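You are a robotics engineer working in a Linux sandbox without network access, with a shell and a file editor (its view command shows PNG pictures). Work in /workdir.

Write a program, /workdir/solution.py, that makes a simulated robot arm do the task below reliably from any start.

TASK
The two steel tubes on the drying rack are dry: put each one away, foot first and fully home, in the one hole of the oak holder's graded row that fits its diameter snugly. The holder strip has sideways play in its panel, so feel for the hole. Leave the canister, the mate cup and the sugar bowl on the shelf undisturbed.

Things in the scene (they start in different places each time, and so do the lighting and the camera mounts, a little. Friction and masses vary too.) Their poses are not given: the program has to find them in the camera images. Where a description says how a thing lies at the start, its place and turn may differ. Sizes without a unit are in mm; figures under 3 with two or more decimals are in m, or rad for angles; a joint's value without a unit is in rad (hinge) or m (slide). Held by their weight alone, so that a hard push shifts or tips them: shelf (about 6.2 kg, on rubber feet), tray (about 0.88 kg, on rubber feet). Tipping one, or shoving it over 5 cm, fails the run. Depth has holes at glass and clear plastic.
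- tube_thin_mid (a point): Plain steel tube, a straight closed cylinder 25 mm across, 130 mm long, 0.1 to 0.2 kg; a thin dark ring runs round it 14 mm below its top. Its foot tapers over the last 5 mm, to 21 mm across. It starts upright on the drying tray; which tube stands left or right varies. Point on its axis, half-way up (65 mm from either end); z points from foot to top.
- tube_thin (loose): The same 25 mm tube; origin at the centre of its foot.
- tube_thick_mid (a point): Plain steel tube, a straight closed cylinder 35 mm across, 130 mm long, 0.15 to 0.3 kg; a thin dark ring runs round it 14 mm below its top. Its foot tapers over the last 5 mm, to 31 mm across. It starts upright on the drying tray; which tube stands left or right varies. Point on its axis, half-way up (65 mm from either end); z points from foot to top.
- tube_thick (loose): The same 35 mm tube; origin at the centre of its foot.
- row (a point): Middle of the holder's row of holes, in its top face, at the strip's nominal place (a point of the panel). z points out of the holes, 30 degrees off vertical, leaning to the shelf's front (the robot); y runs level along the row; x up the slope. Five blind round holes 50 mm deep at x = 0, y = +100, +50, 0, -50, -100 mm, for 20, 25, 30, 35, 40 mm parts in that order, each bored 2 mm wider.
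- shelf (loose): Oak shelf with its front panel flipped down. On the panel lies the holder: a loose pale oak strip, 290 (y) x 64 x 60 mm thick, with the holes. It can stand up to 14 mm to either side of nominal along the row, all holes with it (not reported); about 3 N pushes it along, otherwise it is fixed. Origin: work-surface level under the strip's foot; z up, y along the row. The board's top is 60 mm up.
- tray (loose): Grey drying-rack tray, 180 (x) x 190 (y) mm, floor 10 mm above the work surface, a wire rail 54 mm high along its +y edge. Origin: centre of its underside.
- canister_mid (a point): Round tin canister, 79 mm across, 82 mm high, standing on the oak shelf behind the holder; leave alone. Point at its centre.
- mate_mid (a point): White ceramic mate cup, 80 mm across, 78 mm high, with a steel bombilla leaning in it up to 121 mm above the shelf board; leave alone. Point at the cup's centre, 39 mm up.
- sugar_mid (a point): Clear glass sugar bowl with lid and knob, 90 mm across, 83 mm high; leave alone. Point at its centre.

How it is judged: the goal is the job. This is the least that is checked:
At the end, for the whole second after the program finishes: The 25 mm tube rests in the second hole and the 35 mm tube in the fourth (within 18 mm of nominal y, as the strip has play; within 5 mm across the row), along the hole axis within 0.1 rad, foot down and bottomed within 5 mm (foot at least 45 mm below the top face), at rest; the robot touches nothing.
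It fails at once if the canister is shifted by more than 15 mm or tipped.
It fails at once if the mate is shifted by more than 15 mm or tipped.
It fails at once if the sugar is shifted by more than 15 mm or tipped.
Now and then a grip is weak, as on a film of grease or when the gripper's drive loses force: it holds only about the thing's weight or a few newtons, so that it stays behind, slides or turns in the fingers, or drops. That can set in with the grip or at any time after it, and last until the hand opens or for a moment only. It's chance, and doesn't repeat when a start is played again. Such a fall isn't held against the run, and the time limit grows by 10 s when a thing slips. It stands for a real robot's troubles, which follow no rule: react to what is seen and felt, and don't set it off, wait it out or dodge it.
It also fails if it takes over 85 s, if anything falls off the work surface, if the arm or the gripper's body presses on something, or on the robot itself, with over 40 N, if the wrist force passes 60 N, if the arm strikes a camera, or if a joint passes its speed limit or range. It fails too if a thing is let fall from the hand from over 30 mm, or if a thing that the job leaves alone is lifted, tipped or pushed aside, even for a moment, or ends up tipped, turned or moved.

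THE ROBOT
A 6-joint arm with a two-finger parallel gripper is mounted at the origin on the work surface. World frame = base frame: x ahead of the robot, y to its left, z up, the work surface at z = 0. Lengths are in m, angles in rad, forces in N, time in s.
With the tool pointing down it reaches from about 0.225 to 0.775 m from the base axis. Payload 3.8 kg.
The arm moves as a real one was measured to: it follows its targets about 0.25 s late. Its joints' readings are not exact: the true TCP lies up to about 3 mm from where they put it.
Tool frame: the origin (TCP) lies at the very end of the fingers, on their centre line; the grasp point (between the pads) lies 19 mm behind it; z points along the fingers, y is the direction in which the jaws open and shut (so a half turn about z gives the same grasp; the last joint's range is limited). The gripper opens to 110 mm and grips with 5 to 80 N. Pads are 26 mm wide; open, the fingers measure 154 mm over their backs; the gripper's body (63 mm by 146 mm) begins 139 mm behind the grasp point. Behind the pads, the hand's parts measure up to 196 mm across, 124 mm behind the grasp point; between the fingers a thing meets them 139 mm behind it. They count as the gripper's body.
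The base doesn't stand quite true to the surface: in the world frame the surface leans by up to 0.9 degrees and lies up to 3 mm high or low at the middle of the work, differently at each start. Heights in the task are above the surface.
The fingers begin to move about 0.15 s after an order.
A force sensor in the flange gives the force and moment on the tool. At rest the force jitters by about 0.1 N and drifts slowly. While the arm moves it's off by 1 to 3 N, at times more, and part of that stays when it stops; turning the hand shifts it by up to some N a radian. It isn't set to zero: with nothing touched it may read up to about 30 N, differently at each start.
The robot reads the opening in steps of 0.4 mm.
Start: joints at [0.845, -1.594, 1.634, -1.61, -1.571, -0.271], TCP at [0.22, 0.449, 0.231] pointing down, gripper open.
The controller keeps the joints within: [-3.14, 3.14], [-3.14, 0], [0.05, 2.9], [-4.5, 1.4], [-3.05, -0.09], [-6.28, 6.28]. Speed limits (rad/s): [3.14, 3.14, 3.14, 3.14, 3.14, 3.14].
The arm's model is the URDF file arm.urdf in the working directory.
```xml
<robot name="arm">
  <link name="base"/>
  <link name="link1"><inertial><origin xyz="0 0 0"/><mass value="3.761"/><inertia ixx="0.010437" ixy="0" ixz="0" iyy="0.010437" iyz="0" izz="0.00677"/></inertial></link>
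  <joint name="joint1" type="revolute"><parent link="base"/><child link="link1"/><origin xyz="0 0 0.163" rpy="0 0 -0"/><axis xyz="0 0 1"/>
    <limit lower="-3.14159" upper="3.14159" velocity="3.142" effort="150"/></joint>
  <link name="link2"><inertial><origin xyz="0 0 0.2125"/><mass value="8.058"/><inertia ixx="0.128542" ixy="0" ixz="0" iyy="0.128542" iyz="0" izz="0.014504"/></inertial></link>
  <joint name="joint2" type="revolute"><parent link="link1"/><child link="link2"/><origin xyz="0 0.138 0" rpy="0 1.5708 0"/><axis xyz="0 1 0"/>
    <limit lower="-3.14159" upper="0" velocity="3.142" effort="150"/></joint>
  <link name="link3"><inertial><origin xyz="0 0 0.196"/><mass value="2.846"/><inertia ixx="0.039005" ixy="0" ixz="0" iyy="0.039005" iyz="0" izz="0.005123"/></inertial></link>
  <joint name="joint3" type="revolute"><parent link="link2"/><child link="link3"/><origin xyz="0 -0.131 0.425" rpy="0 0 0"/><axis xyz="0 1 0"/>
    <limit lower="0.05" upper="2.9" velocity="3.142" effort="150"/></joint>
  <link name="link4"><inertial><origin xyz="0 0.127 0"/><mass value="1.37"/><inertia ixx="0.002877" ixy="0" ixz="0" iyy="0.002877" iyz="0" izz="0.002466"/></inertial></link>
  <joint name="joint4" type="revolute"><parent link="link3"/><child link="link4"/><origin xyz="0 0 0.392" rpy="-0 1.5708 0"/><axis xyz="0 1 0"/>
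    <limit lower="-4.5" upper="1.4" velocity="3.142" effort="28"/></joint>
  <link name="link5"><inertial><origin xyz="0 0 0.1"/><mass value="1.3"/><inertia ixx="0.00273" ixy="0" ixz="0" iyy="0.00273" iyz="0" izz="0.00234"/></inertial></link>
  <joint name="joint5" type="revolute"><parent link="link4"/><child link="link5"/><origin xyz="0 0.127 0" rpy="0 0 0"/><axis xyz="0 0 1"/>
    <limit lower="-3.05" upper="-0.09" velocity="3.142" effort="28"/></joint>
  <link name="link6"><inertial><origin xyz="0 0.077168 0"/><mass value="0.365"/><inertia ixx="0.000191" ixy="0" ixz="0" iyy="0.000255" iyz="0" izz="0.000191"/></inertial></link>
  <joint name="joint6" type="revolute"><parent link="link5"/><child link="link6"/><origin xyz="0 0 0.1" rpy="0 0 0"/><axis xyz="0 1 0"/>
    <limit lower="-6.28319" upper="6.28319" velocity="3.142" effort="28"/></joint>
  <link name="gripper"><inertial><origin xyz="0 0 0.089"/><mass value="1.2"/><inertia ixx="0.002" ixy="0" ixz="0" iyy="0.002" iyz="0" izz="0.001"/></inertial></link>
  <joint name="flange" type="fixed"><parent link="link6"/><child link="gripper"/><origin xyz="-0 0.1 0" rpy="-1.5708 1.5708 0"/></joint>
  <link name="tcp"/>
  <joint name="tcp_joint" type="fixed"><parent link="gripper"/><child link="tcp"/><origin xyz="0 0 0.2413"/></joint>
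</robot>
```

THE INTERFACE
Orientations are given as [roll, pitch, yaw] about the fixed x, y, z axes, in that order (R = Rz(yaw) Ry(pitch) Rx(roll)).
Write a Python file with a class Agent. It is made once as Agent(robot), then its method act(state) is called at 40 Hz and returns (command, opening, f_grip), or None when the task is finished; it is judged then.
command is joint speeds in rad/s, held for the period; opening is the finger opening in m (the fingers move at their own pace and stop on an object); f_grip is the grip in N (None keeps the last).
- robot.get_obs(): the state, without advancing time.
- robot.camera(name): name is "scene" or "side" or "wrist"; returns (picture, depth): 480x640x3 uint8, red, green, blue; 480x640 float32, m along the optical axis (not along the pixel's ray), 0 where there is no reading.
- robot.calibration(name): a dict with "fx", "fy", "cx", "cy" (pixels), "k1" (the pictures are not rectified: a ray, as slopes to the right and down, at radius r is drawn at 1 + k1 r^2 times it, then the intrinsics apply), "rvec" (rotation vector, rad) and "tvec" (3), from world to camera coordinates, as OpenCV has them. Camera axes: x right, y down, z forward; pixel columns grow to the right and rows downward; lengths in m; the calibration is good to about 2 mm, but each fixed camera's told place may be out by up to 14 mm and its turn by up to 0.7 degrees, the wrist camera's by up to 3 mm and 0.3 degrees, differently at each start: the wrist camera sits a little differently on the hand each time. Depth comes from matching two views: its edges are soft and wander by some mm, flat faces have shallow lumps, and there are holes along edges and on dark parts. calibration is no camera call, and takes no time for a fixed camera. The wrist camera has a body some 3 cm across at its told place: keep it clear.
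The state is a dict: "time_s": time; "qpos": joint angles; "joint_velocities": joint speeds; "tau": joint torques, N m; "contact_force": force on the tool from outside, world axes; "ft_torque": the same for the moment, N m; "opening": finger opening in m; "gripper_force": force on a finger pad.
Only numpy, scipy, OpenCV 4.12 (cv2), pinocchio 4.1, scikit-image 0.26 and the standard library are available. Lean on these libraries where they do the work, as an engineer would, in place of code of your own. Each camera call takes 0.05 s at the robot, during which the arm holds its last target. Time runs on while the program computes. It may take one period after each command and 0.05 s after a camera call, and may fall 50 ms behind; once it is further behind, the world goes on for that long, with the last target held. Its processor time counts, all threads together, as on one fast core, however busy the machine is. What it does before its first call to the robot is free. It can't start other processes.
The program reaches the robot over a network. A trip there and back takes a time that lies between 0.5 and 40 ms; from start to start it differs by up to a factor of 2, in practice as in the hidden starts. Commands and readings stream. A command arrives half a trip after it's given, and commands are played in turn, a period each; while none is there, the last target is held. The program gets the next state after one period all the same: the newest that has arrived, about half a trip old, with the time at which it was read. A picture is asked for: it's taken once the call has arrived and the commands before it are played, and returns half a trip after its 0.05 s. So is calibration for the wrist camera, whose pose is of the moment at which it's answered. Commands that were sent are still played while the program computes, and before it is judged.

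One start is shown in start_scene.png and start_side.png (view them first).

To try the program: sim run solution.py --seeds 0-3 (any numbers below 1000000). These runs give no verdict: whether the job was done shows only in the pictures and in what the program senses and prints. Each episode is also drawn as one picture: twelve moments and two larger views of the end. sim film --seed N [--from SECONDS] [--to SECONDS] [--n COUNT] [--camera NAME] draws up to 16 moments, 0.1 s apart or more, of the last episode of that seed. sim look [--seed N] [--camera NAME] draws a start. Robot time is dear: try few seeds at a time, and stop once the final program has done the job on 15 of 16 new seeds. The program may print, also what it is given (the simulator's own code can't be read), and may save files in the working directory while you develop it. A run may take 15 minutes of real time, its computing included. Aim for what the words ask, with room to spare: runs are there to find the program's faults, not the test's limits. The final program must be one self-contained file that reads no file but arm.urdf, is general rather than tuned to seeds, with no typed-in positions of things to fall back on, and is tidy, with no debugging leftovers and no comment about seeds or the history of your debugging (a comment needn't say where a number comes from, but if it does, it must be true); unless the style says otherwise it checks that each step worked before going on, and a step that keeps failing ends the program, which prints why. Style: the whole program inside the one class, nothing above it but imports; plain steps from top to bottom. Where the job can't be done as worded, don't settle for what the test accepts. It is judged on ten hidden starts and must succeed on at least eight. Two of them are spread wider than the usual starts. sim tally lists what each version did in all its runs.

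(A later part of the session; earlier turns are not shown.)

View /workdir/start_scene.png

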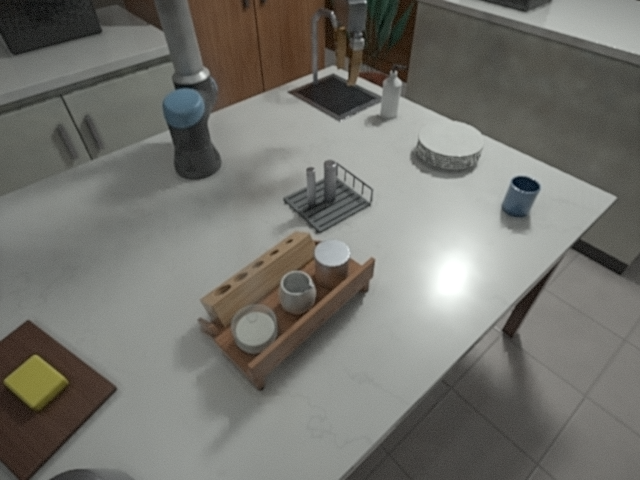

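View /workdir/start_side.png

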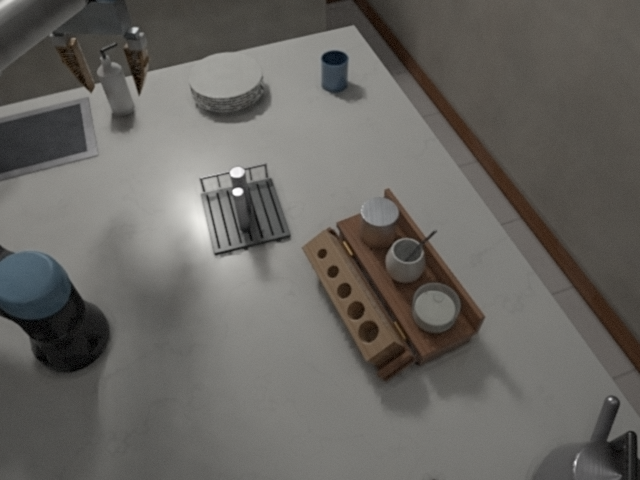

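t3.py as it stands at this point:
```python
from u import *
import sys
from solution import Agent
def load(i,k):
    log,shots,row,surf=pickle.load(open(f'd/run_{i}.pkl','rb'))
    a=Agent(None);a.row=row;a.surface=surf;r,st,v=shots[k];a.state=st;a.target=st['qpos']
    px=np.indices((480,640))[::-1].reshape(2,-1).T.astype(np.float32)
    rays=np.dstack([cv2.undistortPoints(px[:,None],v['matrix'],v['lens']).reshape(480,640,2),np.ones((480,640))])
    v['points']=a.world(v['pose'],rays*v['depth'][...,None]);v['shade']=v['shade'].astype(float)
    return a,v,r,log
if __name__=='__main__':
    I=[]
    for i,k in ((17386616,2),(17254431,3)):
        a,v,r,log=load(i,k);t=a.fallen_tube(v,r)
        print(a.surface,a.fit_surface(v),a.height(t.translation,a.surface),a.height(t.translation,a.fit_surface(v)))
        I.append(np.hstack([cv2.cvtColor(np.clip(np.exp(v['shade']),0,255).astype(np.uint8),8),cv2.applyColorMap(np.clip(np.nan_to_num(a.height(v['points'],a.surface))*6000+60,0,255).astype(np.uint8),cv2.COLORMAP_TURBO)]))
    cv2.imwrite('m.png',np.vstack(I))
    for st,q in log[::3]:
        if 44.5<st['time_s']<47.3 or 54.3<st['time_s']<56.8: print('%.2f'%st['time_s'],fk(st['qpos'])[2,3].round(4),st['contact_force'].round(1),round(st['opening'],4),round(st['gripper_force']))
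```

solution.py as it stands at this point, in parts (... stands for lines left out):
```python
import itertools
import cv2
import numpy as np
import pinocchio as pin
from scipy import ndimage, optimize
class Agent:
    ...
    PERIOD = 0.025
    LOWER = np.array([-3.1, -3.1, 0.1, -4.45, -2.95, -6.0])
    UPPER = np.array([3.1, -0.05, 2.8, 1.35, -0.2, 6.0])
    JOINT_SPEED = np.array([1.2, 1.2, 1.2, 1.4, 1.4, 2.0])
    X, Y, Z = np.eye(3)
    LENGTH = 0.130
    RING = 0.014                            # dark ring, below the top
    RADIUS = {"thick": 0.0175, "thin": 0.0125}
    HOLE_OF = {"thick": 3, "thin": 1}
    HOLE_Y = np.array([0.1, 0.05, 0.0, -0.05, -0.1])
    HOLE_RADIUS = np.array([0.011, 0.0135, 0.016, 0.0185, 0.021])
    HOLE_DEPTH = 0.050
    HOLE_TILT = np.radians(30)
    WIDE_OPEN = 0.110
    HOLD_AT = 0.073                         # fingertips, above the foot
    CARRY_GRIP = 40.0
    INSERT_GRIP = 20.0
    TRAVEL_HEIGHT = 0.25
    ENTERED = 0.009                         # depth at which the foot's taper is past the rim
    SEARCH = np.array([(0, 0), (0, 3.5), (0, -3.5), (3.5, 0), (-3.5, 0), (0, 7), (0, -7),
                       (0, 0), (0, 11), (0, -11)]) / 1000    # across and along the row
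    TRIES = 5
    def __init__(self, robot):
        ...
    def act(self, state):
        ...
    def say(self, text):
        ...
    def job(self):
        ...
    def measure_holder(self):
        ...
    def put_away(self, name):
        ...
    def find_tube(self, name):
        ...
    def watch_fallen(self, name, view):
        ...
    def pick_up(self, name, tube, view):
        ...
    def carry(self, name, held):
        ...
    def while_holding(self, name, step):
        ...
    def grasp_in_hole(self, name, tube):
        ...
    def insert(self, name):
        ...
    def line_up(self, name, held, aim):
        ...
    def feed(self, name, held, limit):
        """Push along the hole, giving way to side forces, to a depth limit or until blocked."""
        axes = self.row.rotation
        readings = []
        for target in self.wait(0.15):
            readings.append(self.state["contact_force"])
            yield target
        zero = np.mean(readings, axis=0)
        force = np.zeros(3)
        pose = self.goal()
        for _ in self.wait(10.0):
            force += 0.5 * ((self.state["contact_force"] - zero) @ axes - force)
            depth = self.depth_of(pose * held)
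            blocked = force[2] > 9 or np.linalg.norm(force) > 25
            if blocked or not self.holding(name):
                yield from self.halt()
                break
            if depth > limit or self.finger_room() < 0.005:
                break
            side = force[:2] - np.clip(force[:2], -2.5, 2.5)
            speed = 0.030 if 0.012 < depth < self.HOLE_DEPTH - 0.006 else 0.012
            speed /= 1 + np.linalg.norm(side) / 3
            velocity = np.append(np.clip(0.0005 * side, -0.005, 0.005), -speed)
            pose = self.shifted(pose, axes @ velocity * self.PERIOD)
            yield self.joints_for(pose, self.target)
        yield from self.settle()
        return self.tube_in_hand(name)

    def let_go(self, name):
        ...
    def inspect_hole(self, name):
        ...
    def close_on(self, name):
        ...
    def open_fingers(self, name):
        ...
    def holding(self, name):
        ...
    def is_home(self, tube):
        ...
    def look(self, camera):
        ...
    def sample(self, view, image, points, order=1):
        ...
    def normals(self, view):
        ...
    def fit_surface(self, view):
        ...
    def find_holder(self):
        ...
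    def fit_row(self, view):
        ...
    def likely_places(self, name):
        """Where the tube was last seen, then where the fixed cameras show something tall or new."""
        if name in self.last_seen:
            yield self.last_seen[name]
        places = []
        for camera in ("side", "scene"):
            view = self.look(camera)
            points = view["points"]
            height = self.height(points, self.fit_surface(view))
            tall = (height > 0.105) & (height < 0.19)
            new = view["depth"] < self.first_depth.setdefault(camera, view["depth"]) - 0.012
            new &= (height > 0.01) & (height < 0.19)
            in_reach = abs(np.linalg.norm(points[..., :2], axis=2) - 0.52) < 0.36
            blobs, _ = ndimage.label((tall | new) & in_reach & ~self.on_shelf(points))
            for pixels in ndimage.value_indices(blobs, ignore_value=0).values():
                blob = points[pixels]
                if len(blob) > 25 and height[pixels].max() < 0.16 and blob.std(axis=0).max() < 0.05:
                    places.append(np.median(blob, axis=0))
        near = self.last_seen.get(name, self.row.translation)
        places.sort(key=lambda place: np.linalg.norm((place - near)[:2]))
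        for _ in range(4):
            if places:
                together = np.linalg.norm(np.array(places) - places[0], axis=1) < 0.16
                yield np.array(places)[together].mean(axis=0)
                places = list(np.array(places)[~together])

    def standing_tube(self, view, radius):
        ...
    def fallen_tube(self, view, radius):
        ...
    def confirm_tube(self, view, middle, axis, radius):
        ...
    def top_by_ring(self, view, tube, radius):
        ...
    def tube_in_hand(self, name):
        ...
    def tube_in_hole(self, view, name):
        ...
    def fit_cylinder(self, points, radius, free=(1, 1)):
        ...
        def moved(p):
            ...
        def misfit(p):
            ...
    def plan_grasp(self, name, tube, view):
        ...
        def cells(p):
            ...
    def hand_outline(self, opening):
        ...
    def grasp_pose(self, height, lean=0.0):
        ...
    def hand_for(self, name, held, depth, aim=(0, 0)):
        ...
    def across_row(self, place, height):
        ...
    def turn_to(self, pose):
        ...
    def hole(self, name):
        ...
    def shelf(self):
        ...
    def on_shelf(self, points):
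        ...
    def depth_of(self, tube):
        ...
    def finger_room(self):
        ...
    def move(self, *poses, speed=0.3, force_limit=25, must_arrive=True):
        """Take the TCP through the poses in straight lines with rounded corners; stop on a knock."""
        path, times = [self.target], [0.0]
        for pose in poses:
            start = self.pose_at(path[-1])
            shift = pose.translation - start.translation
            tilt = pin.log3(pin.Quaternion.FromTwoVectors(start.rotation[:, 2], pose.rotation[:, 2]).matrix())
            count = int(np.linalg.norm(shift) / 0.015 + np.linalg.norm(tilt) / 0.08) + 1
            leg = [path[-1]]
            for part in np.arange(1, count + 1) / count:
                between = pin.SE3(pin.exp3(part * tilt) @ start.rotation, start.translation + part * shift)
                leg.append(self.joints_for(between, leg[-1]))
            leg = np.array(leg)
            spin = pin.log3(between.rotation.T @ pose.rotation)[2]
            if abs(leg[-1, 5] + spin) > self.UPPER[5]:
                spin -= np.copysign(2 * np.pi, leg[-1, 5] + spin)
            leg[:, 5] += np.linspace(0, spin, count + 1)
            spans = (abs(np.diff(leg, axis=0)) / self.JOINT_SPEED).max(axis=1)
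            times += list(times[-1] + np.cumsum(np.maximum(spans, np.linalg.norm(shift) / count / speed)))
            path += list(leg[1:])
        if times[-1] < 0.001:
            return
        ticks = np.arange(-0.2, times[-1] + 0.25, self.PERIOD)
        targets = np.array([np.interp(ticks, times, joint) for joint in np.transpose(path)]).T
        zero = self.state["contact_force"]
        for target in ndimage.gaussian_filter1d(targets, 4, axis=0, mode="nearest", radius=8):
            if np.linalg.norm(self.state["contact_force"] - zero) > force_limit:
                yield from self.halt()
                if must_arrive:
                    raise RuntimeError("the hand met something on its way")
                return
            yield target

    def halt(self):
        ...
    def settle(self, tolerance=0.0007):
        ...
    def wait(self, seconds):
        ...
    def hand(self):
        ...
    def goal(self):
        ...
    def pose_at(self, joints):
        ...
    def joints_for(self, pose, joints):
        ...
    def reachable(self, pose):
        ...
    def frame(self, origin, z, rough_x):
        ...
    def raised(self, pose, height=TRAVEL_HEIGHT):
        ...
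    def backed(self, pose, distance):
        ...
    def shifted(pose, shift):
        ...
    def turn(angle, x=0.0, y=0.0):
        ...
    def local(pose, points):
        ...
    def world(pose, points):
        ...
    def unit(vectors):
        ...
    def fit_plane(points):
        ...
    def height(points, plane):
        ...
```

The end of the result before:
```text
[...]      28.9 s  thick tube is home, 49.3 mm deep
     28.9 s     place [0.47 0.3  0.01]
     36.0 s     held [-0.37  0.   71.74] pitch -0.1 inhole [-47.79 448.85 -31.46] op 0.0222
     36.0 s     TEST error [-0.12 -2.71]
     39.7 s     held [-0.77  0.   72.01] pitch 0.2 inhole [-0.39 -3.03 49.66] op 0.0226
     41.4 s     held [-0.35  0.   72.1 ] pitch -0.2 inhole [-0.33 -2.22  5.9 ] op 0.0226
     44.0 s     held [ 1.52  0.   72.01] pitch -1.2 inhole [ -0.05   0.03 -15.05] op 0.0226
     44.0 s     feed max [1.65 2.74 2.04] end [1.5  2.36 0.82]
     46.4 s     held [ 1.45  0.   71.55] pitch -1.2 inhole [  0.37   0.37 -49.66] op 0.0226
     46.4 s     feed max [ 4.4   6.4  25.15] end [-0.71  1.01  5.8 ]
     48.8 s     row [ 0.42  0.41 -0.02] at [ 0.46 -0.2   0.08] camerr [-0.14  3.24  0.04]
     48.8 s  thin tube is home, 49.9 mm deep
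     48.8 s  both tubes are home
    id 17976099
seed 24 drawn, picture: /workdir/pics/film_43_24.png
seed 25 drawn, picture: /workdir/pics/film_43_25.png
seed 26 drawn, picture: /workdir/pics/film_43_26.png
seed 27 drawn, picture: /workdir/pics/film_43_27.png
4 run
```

```bash
cd /workdir; python3 - <<'E'
s=open('solution.py').read()
def rep(a,b):
    global s
    assert s.count(a)==1,a
    s=s.replace(a,b)
rep('''                yield from self.halt()
                break
''','''                yield from self.halt()
                eased = self.shifted(self.goal(), 0.0007 * axes[:, 2])
                yield self.joints_for(eased, self.target)
                break
''')
rep("blob.std(axis=0).max() < 0.05","blob.std(axis=0).max() < 0.08")
rep("speed = 0.030 if 0.012 < depth < self.HOLE_DEPTH - 0.006 else 0.012","speed = 0.030 if 0.012 < depth < self.HOLE_DEPTH - 0.006 else 0.010")
open('solution.py','w').write(s)
E
rm d/run_*; cat solution.py devtail.py droptail.py > drop.py; (sim run drop.py --seeds 21; sim run drop.py --seeds 28-33) > o.txt; grep -v ' row \|pitch -\?[0-9]\.\|gf\|feed' o.txt
```

```text
seed 21: ran (59.14 s, 3.22 s of it while the program computed)
  peaks (forces smoothed over 0.04 s; joint_speed as a share of its limit): {'wrist_N': 35.49, 'joint_speed': 0.63}
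  printed:
      6.3 s     place [0.46 0.26 0.12]
      9.2 s     grasp [495.01 258.87  83.56] z [-0.02 -0.   -1.  ] x [-0.64  0.77  0.01]
     27.0 s  thick tube is home, 49.6 mm deep
     27.0 s     place [0.43 0.29 0.01]
     29.9 s     grasp [434.57 289.53  84.28] z [-0.02 -0.   -1.  ] x [ 0.17  0.98 -0.01]
     33.9 s     TEST drop thin after 2.3
     36.5 s  thin tube: it dropped on the way
     38.4 s     place [ 0.4  -0.12  0.22]
     40.2 s     fallen None
     40.2 s     place [ 0.4  -0.27  0.03]
     42.1 s     fallen (array([ 399.48, -213.3 ,   17.88]), array([ 0.1 , -0.99,  0.  ]))
     42.6 s     fallen (array([ 399.1 , -211.75,   17.95]), array([ 0.1 , -0.99,  0.  ]))
     42.6 s     grasp [ 409.83 -314.19   18.23] z [ 0.06  0.51 -0.86] x [ 0.16 -0.86 -0.49]
     49.8 s     held [-77.75   0.    68.88] pitch 52.1 inhole [-118.34  -44.69   -9.07] op 0.0187
     51.5 s  thin tube: it slipped as it was lifted
     52.4 s     place [ 0.41 -0.28  0.02]
     54.2 s     fallen (array([ 418.96, -212.69,   17.49]), array([ 0.12, -0.99,  0.01]))
     54.7 s     fallen (array([ 419.84, -212.08,   17.8 ]), array([ 0.11, -0.99,  0.  ]))
     54.7 s  thin tube: there is no room or reach to grasp it
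     54.7 s     place [ 0.43 -0.28  0.02]
     55.9 s     fallen (array([ 419.47, -211.73,   17.14]), array([ 0.11, -0.99,  0.01]))
     56.4 s     fallen (array([ 419.27, -212.47,   17.27]), array([ 0.12, -0.99,  0.  ]))
     56.4 s  thin tube: there is no room or reach to grasp it
     56.4 s     place [ 0.43 -0.28  0.02]
     57.1 s     fallen (array([ 419.23, -211.62,   17.13]), array([ 0.12, -0.99,  0.  ]))
     57.6 s     fallen (array([ 419.86, -212.08,   17.17]), array([ 0.1 , -0.99,  0.  ]))
     57.6 s  thin tube: there is no room or reach to grasp it
     57.6 s  giving up: the thin tube is not home after 5 tries
    id 18319436
seed 21 drawn, picture: /workdir/pics/film_44_21.png
1 run
seed 28: ran (73.43 s, 2.83 s of it while the program computed)
  peaks (forces smoothed over 0.04 s; joint_speed as a share of its limit): {'wrist_N': 19.06, 'joint_speed': 0.63}
  printed:
      6.2 s     place [0.56 0.25 0.13]
      9.0 s     grasp [600.32 217.4   82.95] z [ 0.  0. -1.] x [-0.09  1.   -0.  ]
     26.4 s  thick tube is home, 49.3 mm deep
     26.4 s     place [0.53 0.27 0.01]
     29.2 s     grasp [529.42 269.69  82.85] z [ 0.  0. -1.] x [0.17 0.98 0.  ]
     33.2 s     TEST drop thin after 2.5
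     36.0 s  thin tube: it dropped on the way
     37.6 s     place [ 0.55 -0.13  0.2 ]
     39.5 s     fallen (array([270.1 , -90.32,   9.57]), array([ 0.98, -0.21,  0.  ]))
     40.1 s     fallen (array([271.29, -89.52,   9.87]), array([ 0.98, -0.22,  0.  ]))
     40.6 s     fallen (array([270.63, -90.  ,   9.77]), array([ 0.98, -0.22,  0.  ]))
     40.6 s     grasp [ 341.86 -106.01    9.81] z [-0.7   0.13 -0.71] x [ 0.68 -0.18 -0.71]
     47.2 s  thin tube: it slipped out of the fingers
     48.6 s     place [ 0.33 -0.1   0.01]
     50.6 s     fallen (array([ 266.44, -100.28,    9.81]), array([ 0.98, -0.21,  0.01]))
     51.0 s     fallen (array([ 266.52, -101.07,    9.87]), array([ 0.98, -0.21,  0.01]))
     51.0 s     grasp [ 337.96 -116.09   10.34] z [-0.67  0.22 -0.71] x [ 0.71 -0.07 -0.7 ]
     57.5 s     held [-52.2    0.    48.71] pitch 44.8 inhole [-341.12  -15.19  139.2 ] op 0.0202
     61.4 s     held [-52.52   0.    49.27] pitch 44.9 inhole [-0.29  0.02 49.34] op 0.0214
     62.9 s     held [-52.67   0.    49.34] pitch 44.9 inhole [-0.12  0.03  6.11] op 0.0214
     65.5 s     held [-51.86   0.    49.79] pitch 44.3 inhole [ -1.12   0.15 -14.73] op 0.0214
     68.0 s     held [-51.61   0.    49.82] pitch 44.2 inhole [ -1.88  -0.05 -49.51] op 0.0214
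     71.8 s  thin tube is home, 49.6 mm deep
     71.8 s  both tubes are home
    id 18422427
seed 29: ran (67.06 s, 3.39 s of it while the program computed)
  peaks (forces smoothed over 0.04 s; joint_speed as a share of its limit): {'wrist_N': 24.21, 'joint_speed': 0.63}
  printed:
      6.2 s     place [0.45 0.28 0.12]
      9.3 s     grasp [450.31 245.41  80.07] z [ 0.   -0.01 -1.  ] x [ 0.09  1.   -0.01]
     13.5 s     TEST drop thick after 1.8
     15.5 s  thick tube: it dropped on the way
     17.7 s     place [ 0.39 -0.02  0.24]
     19.9 s     fallen None
     19.9 s     place [ 0.2  -0.16  0.03]
     22.1 s     fallen (array([193.93, -70.33,  20.05]), array([-0.04, -1.  ,  0.02]))
     22.6 s     fallen (array([195.55, -70.  ,  20.18]), array([-0.04, -1.  ,  0.01]))
     23.1 s     fallen (array([193.99, -70.31,  20.27]), array([-0.04, -1.  ,  0.02]))
     23.6 s     fallen (array([193.97, -70.1 ,  20.18]), array([-0.03, -1.  ,  0.01]))
     23.6 s     grasp [ 191.48 -143.05   21.25] z [ 0.02  0.7  -0.72] x [-0.03 -0.72 -0.7 ]
     30.9 s     held [-51.62   0.    45.81] pitch 45.1 inhole [-256.99  143.49   96.12] op 0.0322
     34.2 s     held [-51.28   0.    45.8 ] pitch 45.0 inhole [-0.41  0.1  50.27] op 0.0326
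     35.8 s     held [-51.47   0.    45.96] pitch 45.0 inhole [-0.15  0.09  5.93] op 0.0326
     38.6 s     held [-51.27   0.    45.97] pitch 44.9 inhole [ -0.42   0.27 -15.07] op 0.0326
     41.6 s     held [-50.6    0.    45.24] pitch 45.1 inhole [ -0.89  -0.31 -52.29] op 0.0326
     45.2 s  thick tube is home, 49.2 mm deep
     45.2 s     place [0.44 0.34 0.01]
     48.3 s     grasp [435.57 342.55  78.66] z [ 0.   -0.01 -1.  ] x [ 0.09  1.   -0.01]
     65.5 s  thin tube is home, 50.0 mm deep
     65.5 s  both tubes are home
    id 18422549
seed 30: ran (63.18 s, 2.97 s of it while the program computed)
  peaks (forces smoothed over 0.04 s; joint_speed as a share of its limit): {'wrist_N': 20.5, 'joint_speed': 0.63}
  printed:
      6.5 s     place [0.48 0.21 0.12]
      9.6 s     grasp [462.06 185.52  76.65] z [ 0.01 -0.01 -1.  ] x [ 0.    1.   -0.01]
     13.7 s     TEST drop thick after 1.8
     15.8 s  thick tube: it dropped on the way
     16.3 s     place [ 0.37 -0.06  0.25]
     17.7 s     fallen None
     17.7 s     place [ 0.32 -0.18  0.03]
     19.7 s     fallen (array([ 352.85, -117.69,   11.86]), array([-0.46, -0.89,  0.01]))
     20.2 s     fallen (array([ 352.8 , -117.51,   11.93]), array([-0.46, -0.89,  0.01]))
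     20.2 s     grasp [ 319.07 -182.25   12.58] z [ 0.34  0.61 -0.71] x [-0.31 -0.64 -0.7 ]
     27.7 s     held [-52.95   0.    44.42] pitch 45.7 inhole [-95.4  194.32   3.53] op 0.0322
     30.7 s     held [-52.91   0.    44.76] pitch 45.6 inhole [-0.41  0.15 49.76] op 0.0326
     32.3 s     held [-53.15   0.    44.81] pitch 45.7 inhole [-0.01  0.12  5.95] op 0.0326
     35.2 s     held [-51.51   0.    46.16] pitch 44.2 inhole [ -2.45   0.23 -14.99] op 0.0326
     37.8 s     held [-51.23   0.    46.06] pitch 44.1 inhole [ -3.66   0.27 -49.79] op 0.0326
     41.4 s  thick tube is home, 48.9 mm deep
     41.4 s     place [0.5  0.24 0.  ]
     44.4 s     grasp [495.52 239.5   76.43] z [ 0.01 -0.01 -1.  ] x [-0.09  1.   -0.01]
     61.6 s  thin tube is home, 49.3 mm deep
     61.6 s  both tubes are home
    id 18422438
seed 31: ran (76.99 s, 3.92 s of it while the program computed)
  peaks (forces smoothed over 0.04 s; joint_speed as a share of its limit): {'wrist_N': 27.15, 'joint_speed': 0.63}
  printed:
      6.1 s     place [0.4  0.21 0.14]
      8.8 s     grasp [410.33 217.17  82.98] z [ 0.01  0.01 -1.  ] x [-0.17  0.98  0.01]
     12.8 s     TEST drop thick after 2.1
     15.1 s  thick tube: it dropped on the way
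     17.2 s     place [ 0.5  -0.12  0.23]
     19.1 s     fallen (array([ 400.1 , -143.87,   15.2 ]), array([-0.17, -0.99, -0.  ]))
     19.6 s     fallen (array([ 393.17, -143.62,   15.54]), array([-0.16, -0.99, -0.01]))
     20.1 s     fallen (array([ 394.24, -143.68,   15.45]), array([-0.17, -0.98, -0.01]))
     20.6 s     fallen (array([ 393.17, -143.59,   15.43]), array([-0.17, -0.99, -0.01]))
     21.1 s     fallen (array([ 391.88, -143.06,   15.33]), array([-0.16, -0.99, -0.01]))
     21.6 s     fallen (array([ 392.15, -142.99,   15.51]), array([-0.16, -0.99, -0.01]))
     21.6 s     grasp [ 380.13 -214.99   14.67] z [ 0.09  0.71 -0.7 ] x [-0.14 -0.69 -0.71]
     28.8 s     held [-39.27   0.    53.11] pitch 38.6 inhole [-238.43   52.72   69.17] op 0.0290
     30.8 s  thick tube: it slipped as it was lifted
     31.7 s     place [ 0.38 -0.21  0.01]
     33.7 s     fallen (array([ 391.1 , -145.29,   15.19]), array([-0.15, -0.99, -0.01]))
     34.2 s     fallen (array([ 391.15, -144.72,   15.05]), array([-0.15, -0.99, -0.01]))
     34.2 s     grasp [ 380.1  -216.88   14.46] z [ 0.09  0.71 -0.7 ] x [-0.13 -0.69 -0.71]
     40.7 s     held [-51.24   0.    45.54] pitch 44.9 inhole [-231.56   53.85   80.63] op 0.0306
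     44.1 s     held [-51.23   0.    45.77] pitch 44.9 inhole [-0.35  0.07 49.74] op 0.0318
     45.7 s     held [-50.45   0.    50.94] pitch 43.1 inhole [-4.43  0.08  3.11] op 0.0318
     46.8 s     held [-50.26   0.    51.14] pitch 42.9 inhole [-0.55  0.08  5.78] op 0.0318
     49.5 s     held [-50.4    0.    51.15] pitch 43.0 inhole [ -0.42   0.1  -14.89] op 0.0318
     52.2 s     held [-50.18   0.    50.78] pitch 43.1 inhole [ -0.74  -0.18 -51.43] op 0.0318
     56.0 s  thick tube is home, 49.5 mm deep
     56.0 s     place [0.37 0.27 0.01]
     58.4 s     grasp [373.2  268.    83.14] z [ 0.02  0.01 -1.  ] x [-0.   -1.   -0.01]
     75.4 s  thin tube is home, 50.2 mm deep
     75.4 s  both tubes are home
    id 18422427
seed 32: ran (62.53 s, 2.62 s of it while the program computed)
  peaks (forces smoothed over 0.04 s; joint_speed as a share of its limit): {'wrist_N': 17.89, 'joint_speed': 0.63}
  printed:
      6.1 s     place [0.6  0.29 0.13]
      9.0 s     grasp [630.38 301.05  84.29] z [ 0.01  0.   -1.  ] x [0.82 0.57 0.01]
     13.1 s     TEST drop thick after 1.9
     15.3 s  thick tube: it dropped on the way
     15.8 s     place [ 0.58 -0.01  0.24]
     17.2 s     fallen None
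     17.2 s     place [ 0.53 -0.18  0.04]
     19.1 s     fallen (array([ 558.2 , -112.79,   18.29]), array([-0.34, -0.94, -0.  ]))
     19.6 s     fallen (array([ 558.14, -112.5 ,   18.39]), array([-0.33, -0.94, -0.  ]))
     19.6 s     grasp [ 533.94 -181.37   18.22] z [ 0.21  0.68 -0.7 ] x [-0.26 -0.66 -0.71]
     27.0 s     held [-51.02   0.    44.9 ] pitch 44.6 inhole [-104.63  105.78    6.66] op 0.0306
     30.2 s     held [-50.66   0.    45.39] pitch 44.3 inhole [-0.77  0.06 49.8 ] op 0.0318
     31.7 s     held [-50.93   0.    45.53] pitch 44.4 inhole [-0.15  0.07  5.93] op 0.0318
     34.3 s     held [-50.87   0.    45.65] pitch 44.3 inhole [ -0.29   0.09 -14.85] op 0.0318
     37.2 s     held [-49.21   0.    43.91] pitch 44.7 inhole [ -0.03  -0.02 -51.54] op 0.0318
     41.1 s  thick tube is home, 49.5 mm deep
     41.1 s     place [0.56 0.3  0.01]
     43.9 s     grasp [555.02 299.06  84.  ] z [ 0.01  0.   -1.  ] x [0.09 1.   0.  ]
     60.9 s  thin tube is home, 49.7 mm deep
     60.9 s  both tubes are home
    id 18526900
seed 33: ran (51.16 s, 2.24 s of it while the program computed)
  peaks (forces smoothed over 0.04 s; joint_speed as a share of its limit): {'wrist_N': 28.13, 'joint_speed': 0.63}
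  printed:
      5.8 s     place [0.45 0.25 0.13]
      8.4 s     grasp [433.03 264.61  80.94] z [-0.01 -0.   -1.  ] x [-0.71  0.71  0.01]
     25.9 s  thick tube is home, 49.7 mm deep
     25.9 s     place [0.49 0.24 0.01]
     28.3 s     grasp [488.73 242.61  80.26] z [-0.01 -0.   -1.  ] x [ 0.09  1.   -0.  ]
     32.4 s     TEST drop thin after 1.4
     34.0 s  thin tube: it dropped on the way
     36.2 s     place [0.5  0.09 0.23]
     38.2 s     fallen None
     38.2 s     place [ 0.52 -0.06  0.02]
     40.0 s     fallen (array([498.22,   3.11,  10.41]), array([ 0.09, -1.  , -0.  ]))
     40.5 s     fallen (array([499.1 ,   2.83,  10.14]), array([ 0.08, -1.  ,  0.  ]))
     40.5 s     grasp [ 508.08 -111.82   10.21] z [ 0.01  0.71 -0.7 ] x [ 0.12 -0.7  -0.7 ]
     47.2 s     held [-54.08   0.    79.33] pitch 37.4 inhole [-119.65  -19.21   -5.69] op 0.0202
     49.3 s  thin tube: it slipped as it was lifted
     49.9 s  giving up: the hand met something on its way
    id 18528382
seed 28 drawn, picture: /workdir/pics/film_50_28.png
seed 29 drawn, picture: /workdir/pics/film_50_29.png
seed 30 drawn, picture: /workdir/pics/film_50_30.png
seed 31 drawn, picture: /workdir/pics/film_50_31.png
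seed 32 drawn, picture: /workdir/pics/film_50_32.png
seed 33 drawn, picture: /workdir/pics/film_50_33.png
6 run
```

```bash
cd /workdir; sim film --seed 33 --from 43.5 --to 50 --n 12 --camera wrist; cp pics/$(ls -t pics | head -1) m.png; awk '/^seed 33: /,0' o.txt | grep gf;  awk '/^seed 21: /,/^seed 28: /' o.txt | grep gf; python3 -c "
from t3 import *
for i,t0,t1 in ((18528382,43.5,50),(18319436,46,52.5)):
    a,v,r,log=load(i,1);z=None
    for st,q in log[::6]:
        if t0<st['time_s']<t1:
            z=st['contact_force'] if z is None else z
            print('%.2f'%st['time_s'],a.shelf().actInv(fk(st['qpos'])[:3,3]),(st['contact_force']-z).round(1),round(st['opening'],4),round(st['gripper_force']))
"
```

View /workdir/m.png

```text
picture: /workdir/pics/part_1_33.png
     34.0 s     gf 0.1
     46.0 s     gf 40.0
     36.4 s     gf 0.1
     48.6 s     gf 40.1
     50.8 s     gf 14.4
43.62 [-0.0866 -0.0732  0.0241] [0. 0. 0.] 0.0409 0
43.77 [-0.0873 -0.0661  0.0173] [-1.7 -0.1  2.9] 0.0409 1
43.92 [-0.0875 -0.0635  0.0149] [-7.2 -2.6 15.2] 0.0409 7
44.08 [-0.0874 -0.0625  0.0144] [-8.  -2.5 20.1] 0.0409 10
44.23 [-0.0874 -0.0623  0.0142] [-8.5 -2.6 21.7] 0.0409 10
44.38 [-0.0874 -0.0622  0.0142] [-9.1 -2.5 22.1] 0.0409 11
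44.52 [-0.0873 -0.062   0.014 ] [-9.5 -2.5 23.6] 0.0409 11
44.67 [-0.0873 -0.0614  0.0137] [-11.   -2.2  26.9] 0.0409 13
44.83 [-0.0873 -0.0616  0.0142] [-9.7 -0.2 20.3] 0.0409 10
44.98 [-0.0874 -0.0617  0.0146] [-7.9  1.7 15.9] 0.0409 8
45.12 [-0.0874 -0.0619  0.0149] [-6.9  2.8 13. ] 0.0409 7
45.27 [-0.0875 -0.062   0.015 ] [-6.6  2.7 11.6] 0.0409 7
45.42 [-0.0875 -0.0621  0.015 ] [-6.5  3.2 11.1] 0.0409 6
45.58 [-0.0875 -0.0621  0.0151] [-6.   2.8 10.7] 0.0409 6
45.73 [-0.0875 -0.0621  0.0151] [-6.   3.3 10.3] 0.0409 6
45.88 [-0.0875 -0.0621  0.0151] [-6.3  3.3 11. ] 0.0409 6
46.02 [-0.0873 -0.0625  0.0148] [-1.2  0.  -0.5] 0.0238 1
46.17 [-0.0872 -0.0625  0.0147] [-0.4  0.   2.7] 0.0202 40
46.33 [-0.0872 -0.0625  0.0147] [-0.3  0.1  2.8] 0.0202 40
46.48 [-0.0873 -0.0625  0.0147] [-0.3 -0.1  2.6] 0.0202 40
46.62 [-0.0873 -0.0625  0.015 ] [ 0.4 -0.1 -0.5] 0.0202 40
46.77 [-0.0874 -0.0625  0.0191] [-0.9  0.1 -1.3] 0.0202 40
46.92 [-0.0873 -0.0626  0.0267] [-0.1  0.3 -1.4] 0.0202 40
47.08 [-0.0872 -0.0626  0.0317] [ 0.1  0.6 -1.3] 0.0202 40
47.23 [-0.0873 -0.0626  0.0336] [ 0.2 -0.  -1.8] 0.0202 40
47.51 [-0.0873 -0.0625  0.0344] [-0.4  0.4 -2. ] 0.0202 40
47.66 [-0.0873 -0.0625  0.0343] [ 0.2  0.3 -2.1] 0.0202 40
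47.81 [-0.0873 -0.0625  0.0336] [-0.2 -0.2 -1.4] 0.0202 40
47.96 [-0.0873 -0.0625  0.0317] [-0.1 -0.1 -1.4] 0.0202 40
48.11 [-0.0873 -0.0625  0.0291] [-0.4  0.1 -0.6] 0.0202 40
48.26 [-0.0873 -0.0625  0.0263] [-0.2 -0.  -0.4] 0.0202 40
48.41 [-0.0873 -0.0625  0.0233] [-0.2  0.  -0.6] 0.0202 40
48.56 [-0.0873 -0.0625  0.0203] [ 0.1 -0.1 -0.3] 0.0202 40
48.71 [-0.0873 -0.0625  0.0176] [ 0.2  0.2 -0.1] 0.0202 40
48.86 [-0.0873 -0.0625  0.0158] [-0.2 -0.1  0.1] 0.0202 40
49.01 [-0.0873 -0.0625  0.0149] [-0.1  0.2 -0.1] 0.0234 1
49.16 [-0.0887 -0.0625  0.0146] [-21.5  -0.3   8.5] 0.0437 10
49.31 [-0.0892 -0.0625  0.0145] [-22.8  -0.8  10.3] 0.0449 11
49.46 [-0.0892 -0.0625  0.0145] [-23.1  -1.1  10.2] 0.0449 12
49.61 [-0.0891 -0.0629  0.0152] [-18.1   3.9   6.7] 0.0449 9
49.76 [-0.0872 -0.0685  0.0207] [-1.4  1.5 -0.1] 0.0449 1
46.02 [-0.0749 -0.0974  0.028 ] [0. 0. 0.] 0.0409 7
46.17 [-0.0755 -0.0951  0.0243] [-6.3  1.1  8.3] 0.0409 11
46.32 [-0.0757 -0.0942  0.0231] [-8.8  1.7 11.1] 0.0409 13
46.47 [-0.0758 -0.094   0.0227] [-9.7  1.7 11.9] 0.0409 13
46.62 [-0.0758 -0.0939  0.0226] [-10.3   1.7  12.6] 0.0409 13
46.77 [-0.0758 -0.0939  0.0226] [-10.    1.8  13. ] 0.0409 14
46.92 [-0.0758 -0.0939  0.0226] [-10.1   1.8  13. ] 0.0409 14
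47.07 [-0.0757 -0.0938  0.0224] [-11.    1.5  14.2] 0.0409 14
47.22 [-0.0758 -0.0933  0.0217] [-12.5   1.8  17.1] 0.0409 16
47.37 [-0.0763 -0.0932  0.0216] [-9.8  3.4 12.2] 0.0409 13
47.52 [-0.0766 -0.0934  0.0221] [-5.3  4.5  5.9] 0.0409 10
47.67 [-0.0768 -0.0935  0.0225] [-3.4  5.   1.7] 0.0409 9
47.82 [-0.0768 -0.0936  0.0227] [-2.1  5.7 -0.6] 0.0409 8
47.97 [-0.0768 -0.0936  0.0228] [-1.9  5.9 -1.4] 0.0409 8
48.12 [-0.0768 -0.0936  0.0229] [-1.6  6.  -1.4] 0.0409 8
48.27 [-0.0768 -0.0936  0.0229] [-1.8  5.7 -1.3] 0.0409 8
48.42 [-0.0768 -0.0936  0.0229] [-1.8  5.7 -1.7] 0.0409 8
48.57 [-0.0767 -0.0936  0.0229] [ 6.5  3.6 -6.7] 0.0377 3
48.72 [-0.0758 -0.094   0.0227] [10.3  1.2 -9. ] 0.0187 40
48.87 [-0.0758 -0.094   0.0227] [10.   1.2 -8.7] 0.0187 40
49.02 [-0.0758 -0.094   0.0227] [10.2  1.2 -9.2] 0.0187 40
49.17 [-0.0759 -0.0939  0.0228] [ 10.3   1.1 -10.9] 0.0187 40
49.32 [-0.0759 -0.0939  0.0252] [ 10.4   1.9 -11.9] 0.0187 40
49.47 [-0.0758 -0.094   0.0323] [ 11.2   1.1 -12.5] 0.0187 40
49.62 [-0.0758 -0.0941  0.0386] [ 10.7   1.6 -12.1] 0.0187 40
49.77 [-0.0758 -0.094   0.0413] [ 10.4   1.4 -12.3] 0.0187 40
50.08 [-0.0758 -0.094   0.0425] [ 10.5   1.6 -12.5] 0.0187 40
50.23 [-0.0759 -0.094   0.0425] [ 10.6   1.5 -12.5] 0.0187 40
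50.38 [-0.0758 -0.094   0.0421] [ 10.4   2.1 -12.4] 0.0187 40
50.52 [-0.0758 -0.094   0.0405] [ 10.2   1.5 -12.3] 0.0187 40
50.67 [-0.0758 -0.094   0.0381] [  9.9   1.4 -11.2] 0.0187 40
50.83 [-0.0758 -0.094   0.0354] [ 10.6   1.1 -10.6] 0.0175 14
50.98 [-0.0758 -0.094   0.0324] [10.3  1.3 -9.9] 0.0044 0
51.12 [-0.0756 -0.0939  0.0307] [10.3  1.8 -2.1] 0.0004 4
51.27 [-0.0757 -0.094   0.0313] [10.2  1.5 -9.6] 0.0266 0
51.42 [-0.0759 -0.094   0.0317] [  9.2   1.1 -10.3] 0.0441 1
51.58 [-0.0759 -0.094   0.0319] [  9.    1.  -10.1] 0.0449 1
51.73 [-0.076  -0.094   0.0321] [  9.1   1.1 -10.5] 0.0449 1
51.88 [-0.0758 -0.0957  0.035 ] [ 10.4   2.4 -10.9] 0.0449 0
52.02 [-0.0753 -0.1027  0.0464] [ 10.2   2.6 -10.9] 0.0449 0
52.17 [-0.0747 -0.1148  0.066 ] [ 11.2   2.2 -10.6] 0.0449 0
52.33 [-0.0743 -0.1274  0.0869] [10.9  2.  -9.8] 0.0449 0
52.48 [-0.0743 -0.1352  0.1008] [ 10.6   1.3 -11.2] 0.0449 0
```

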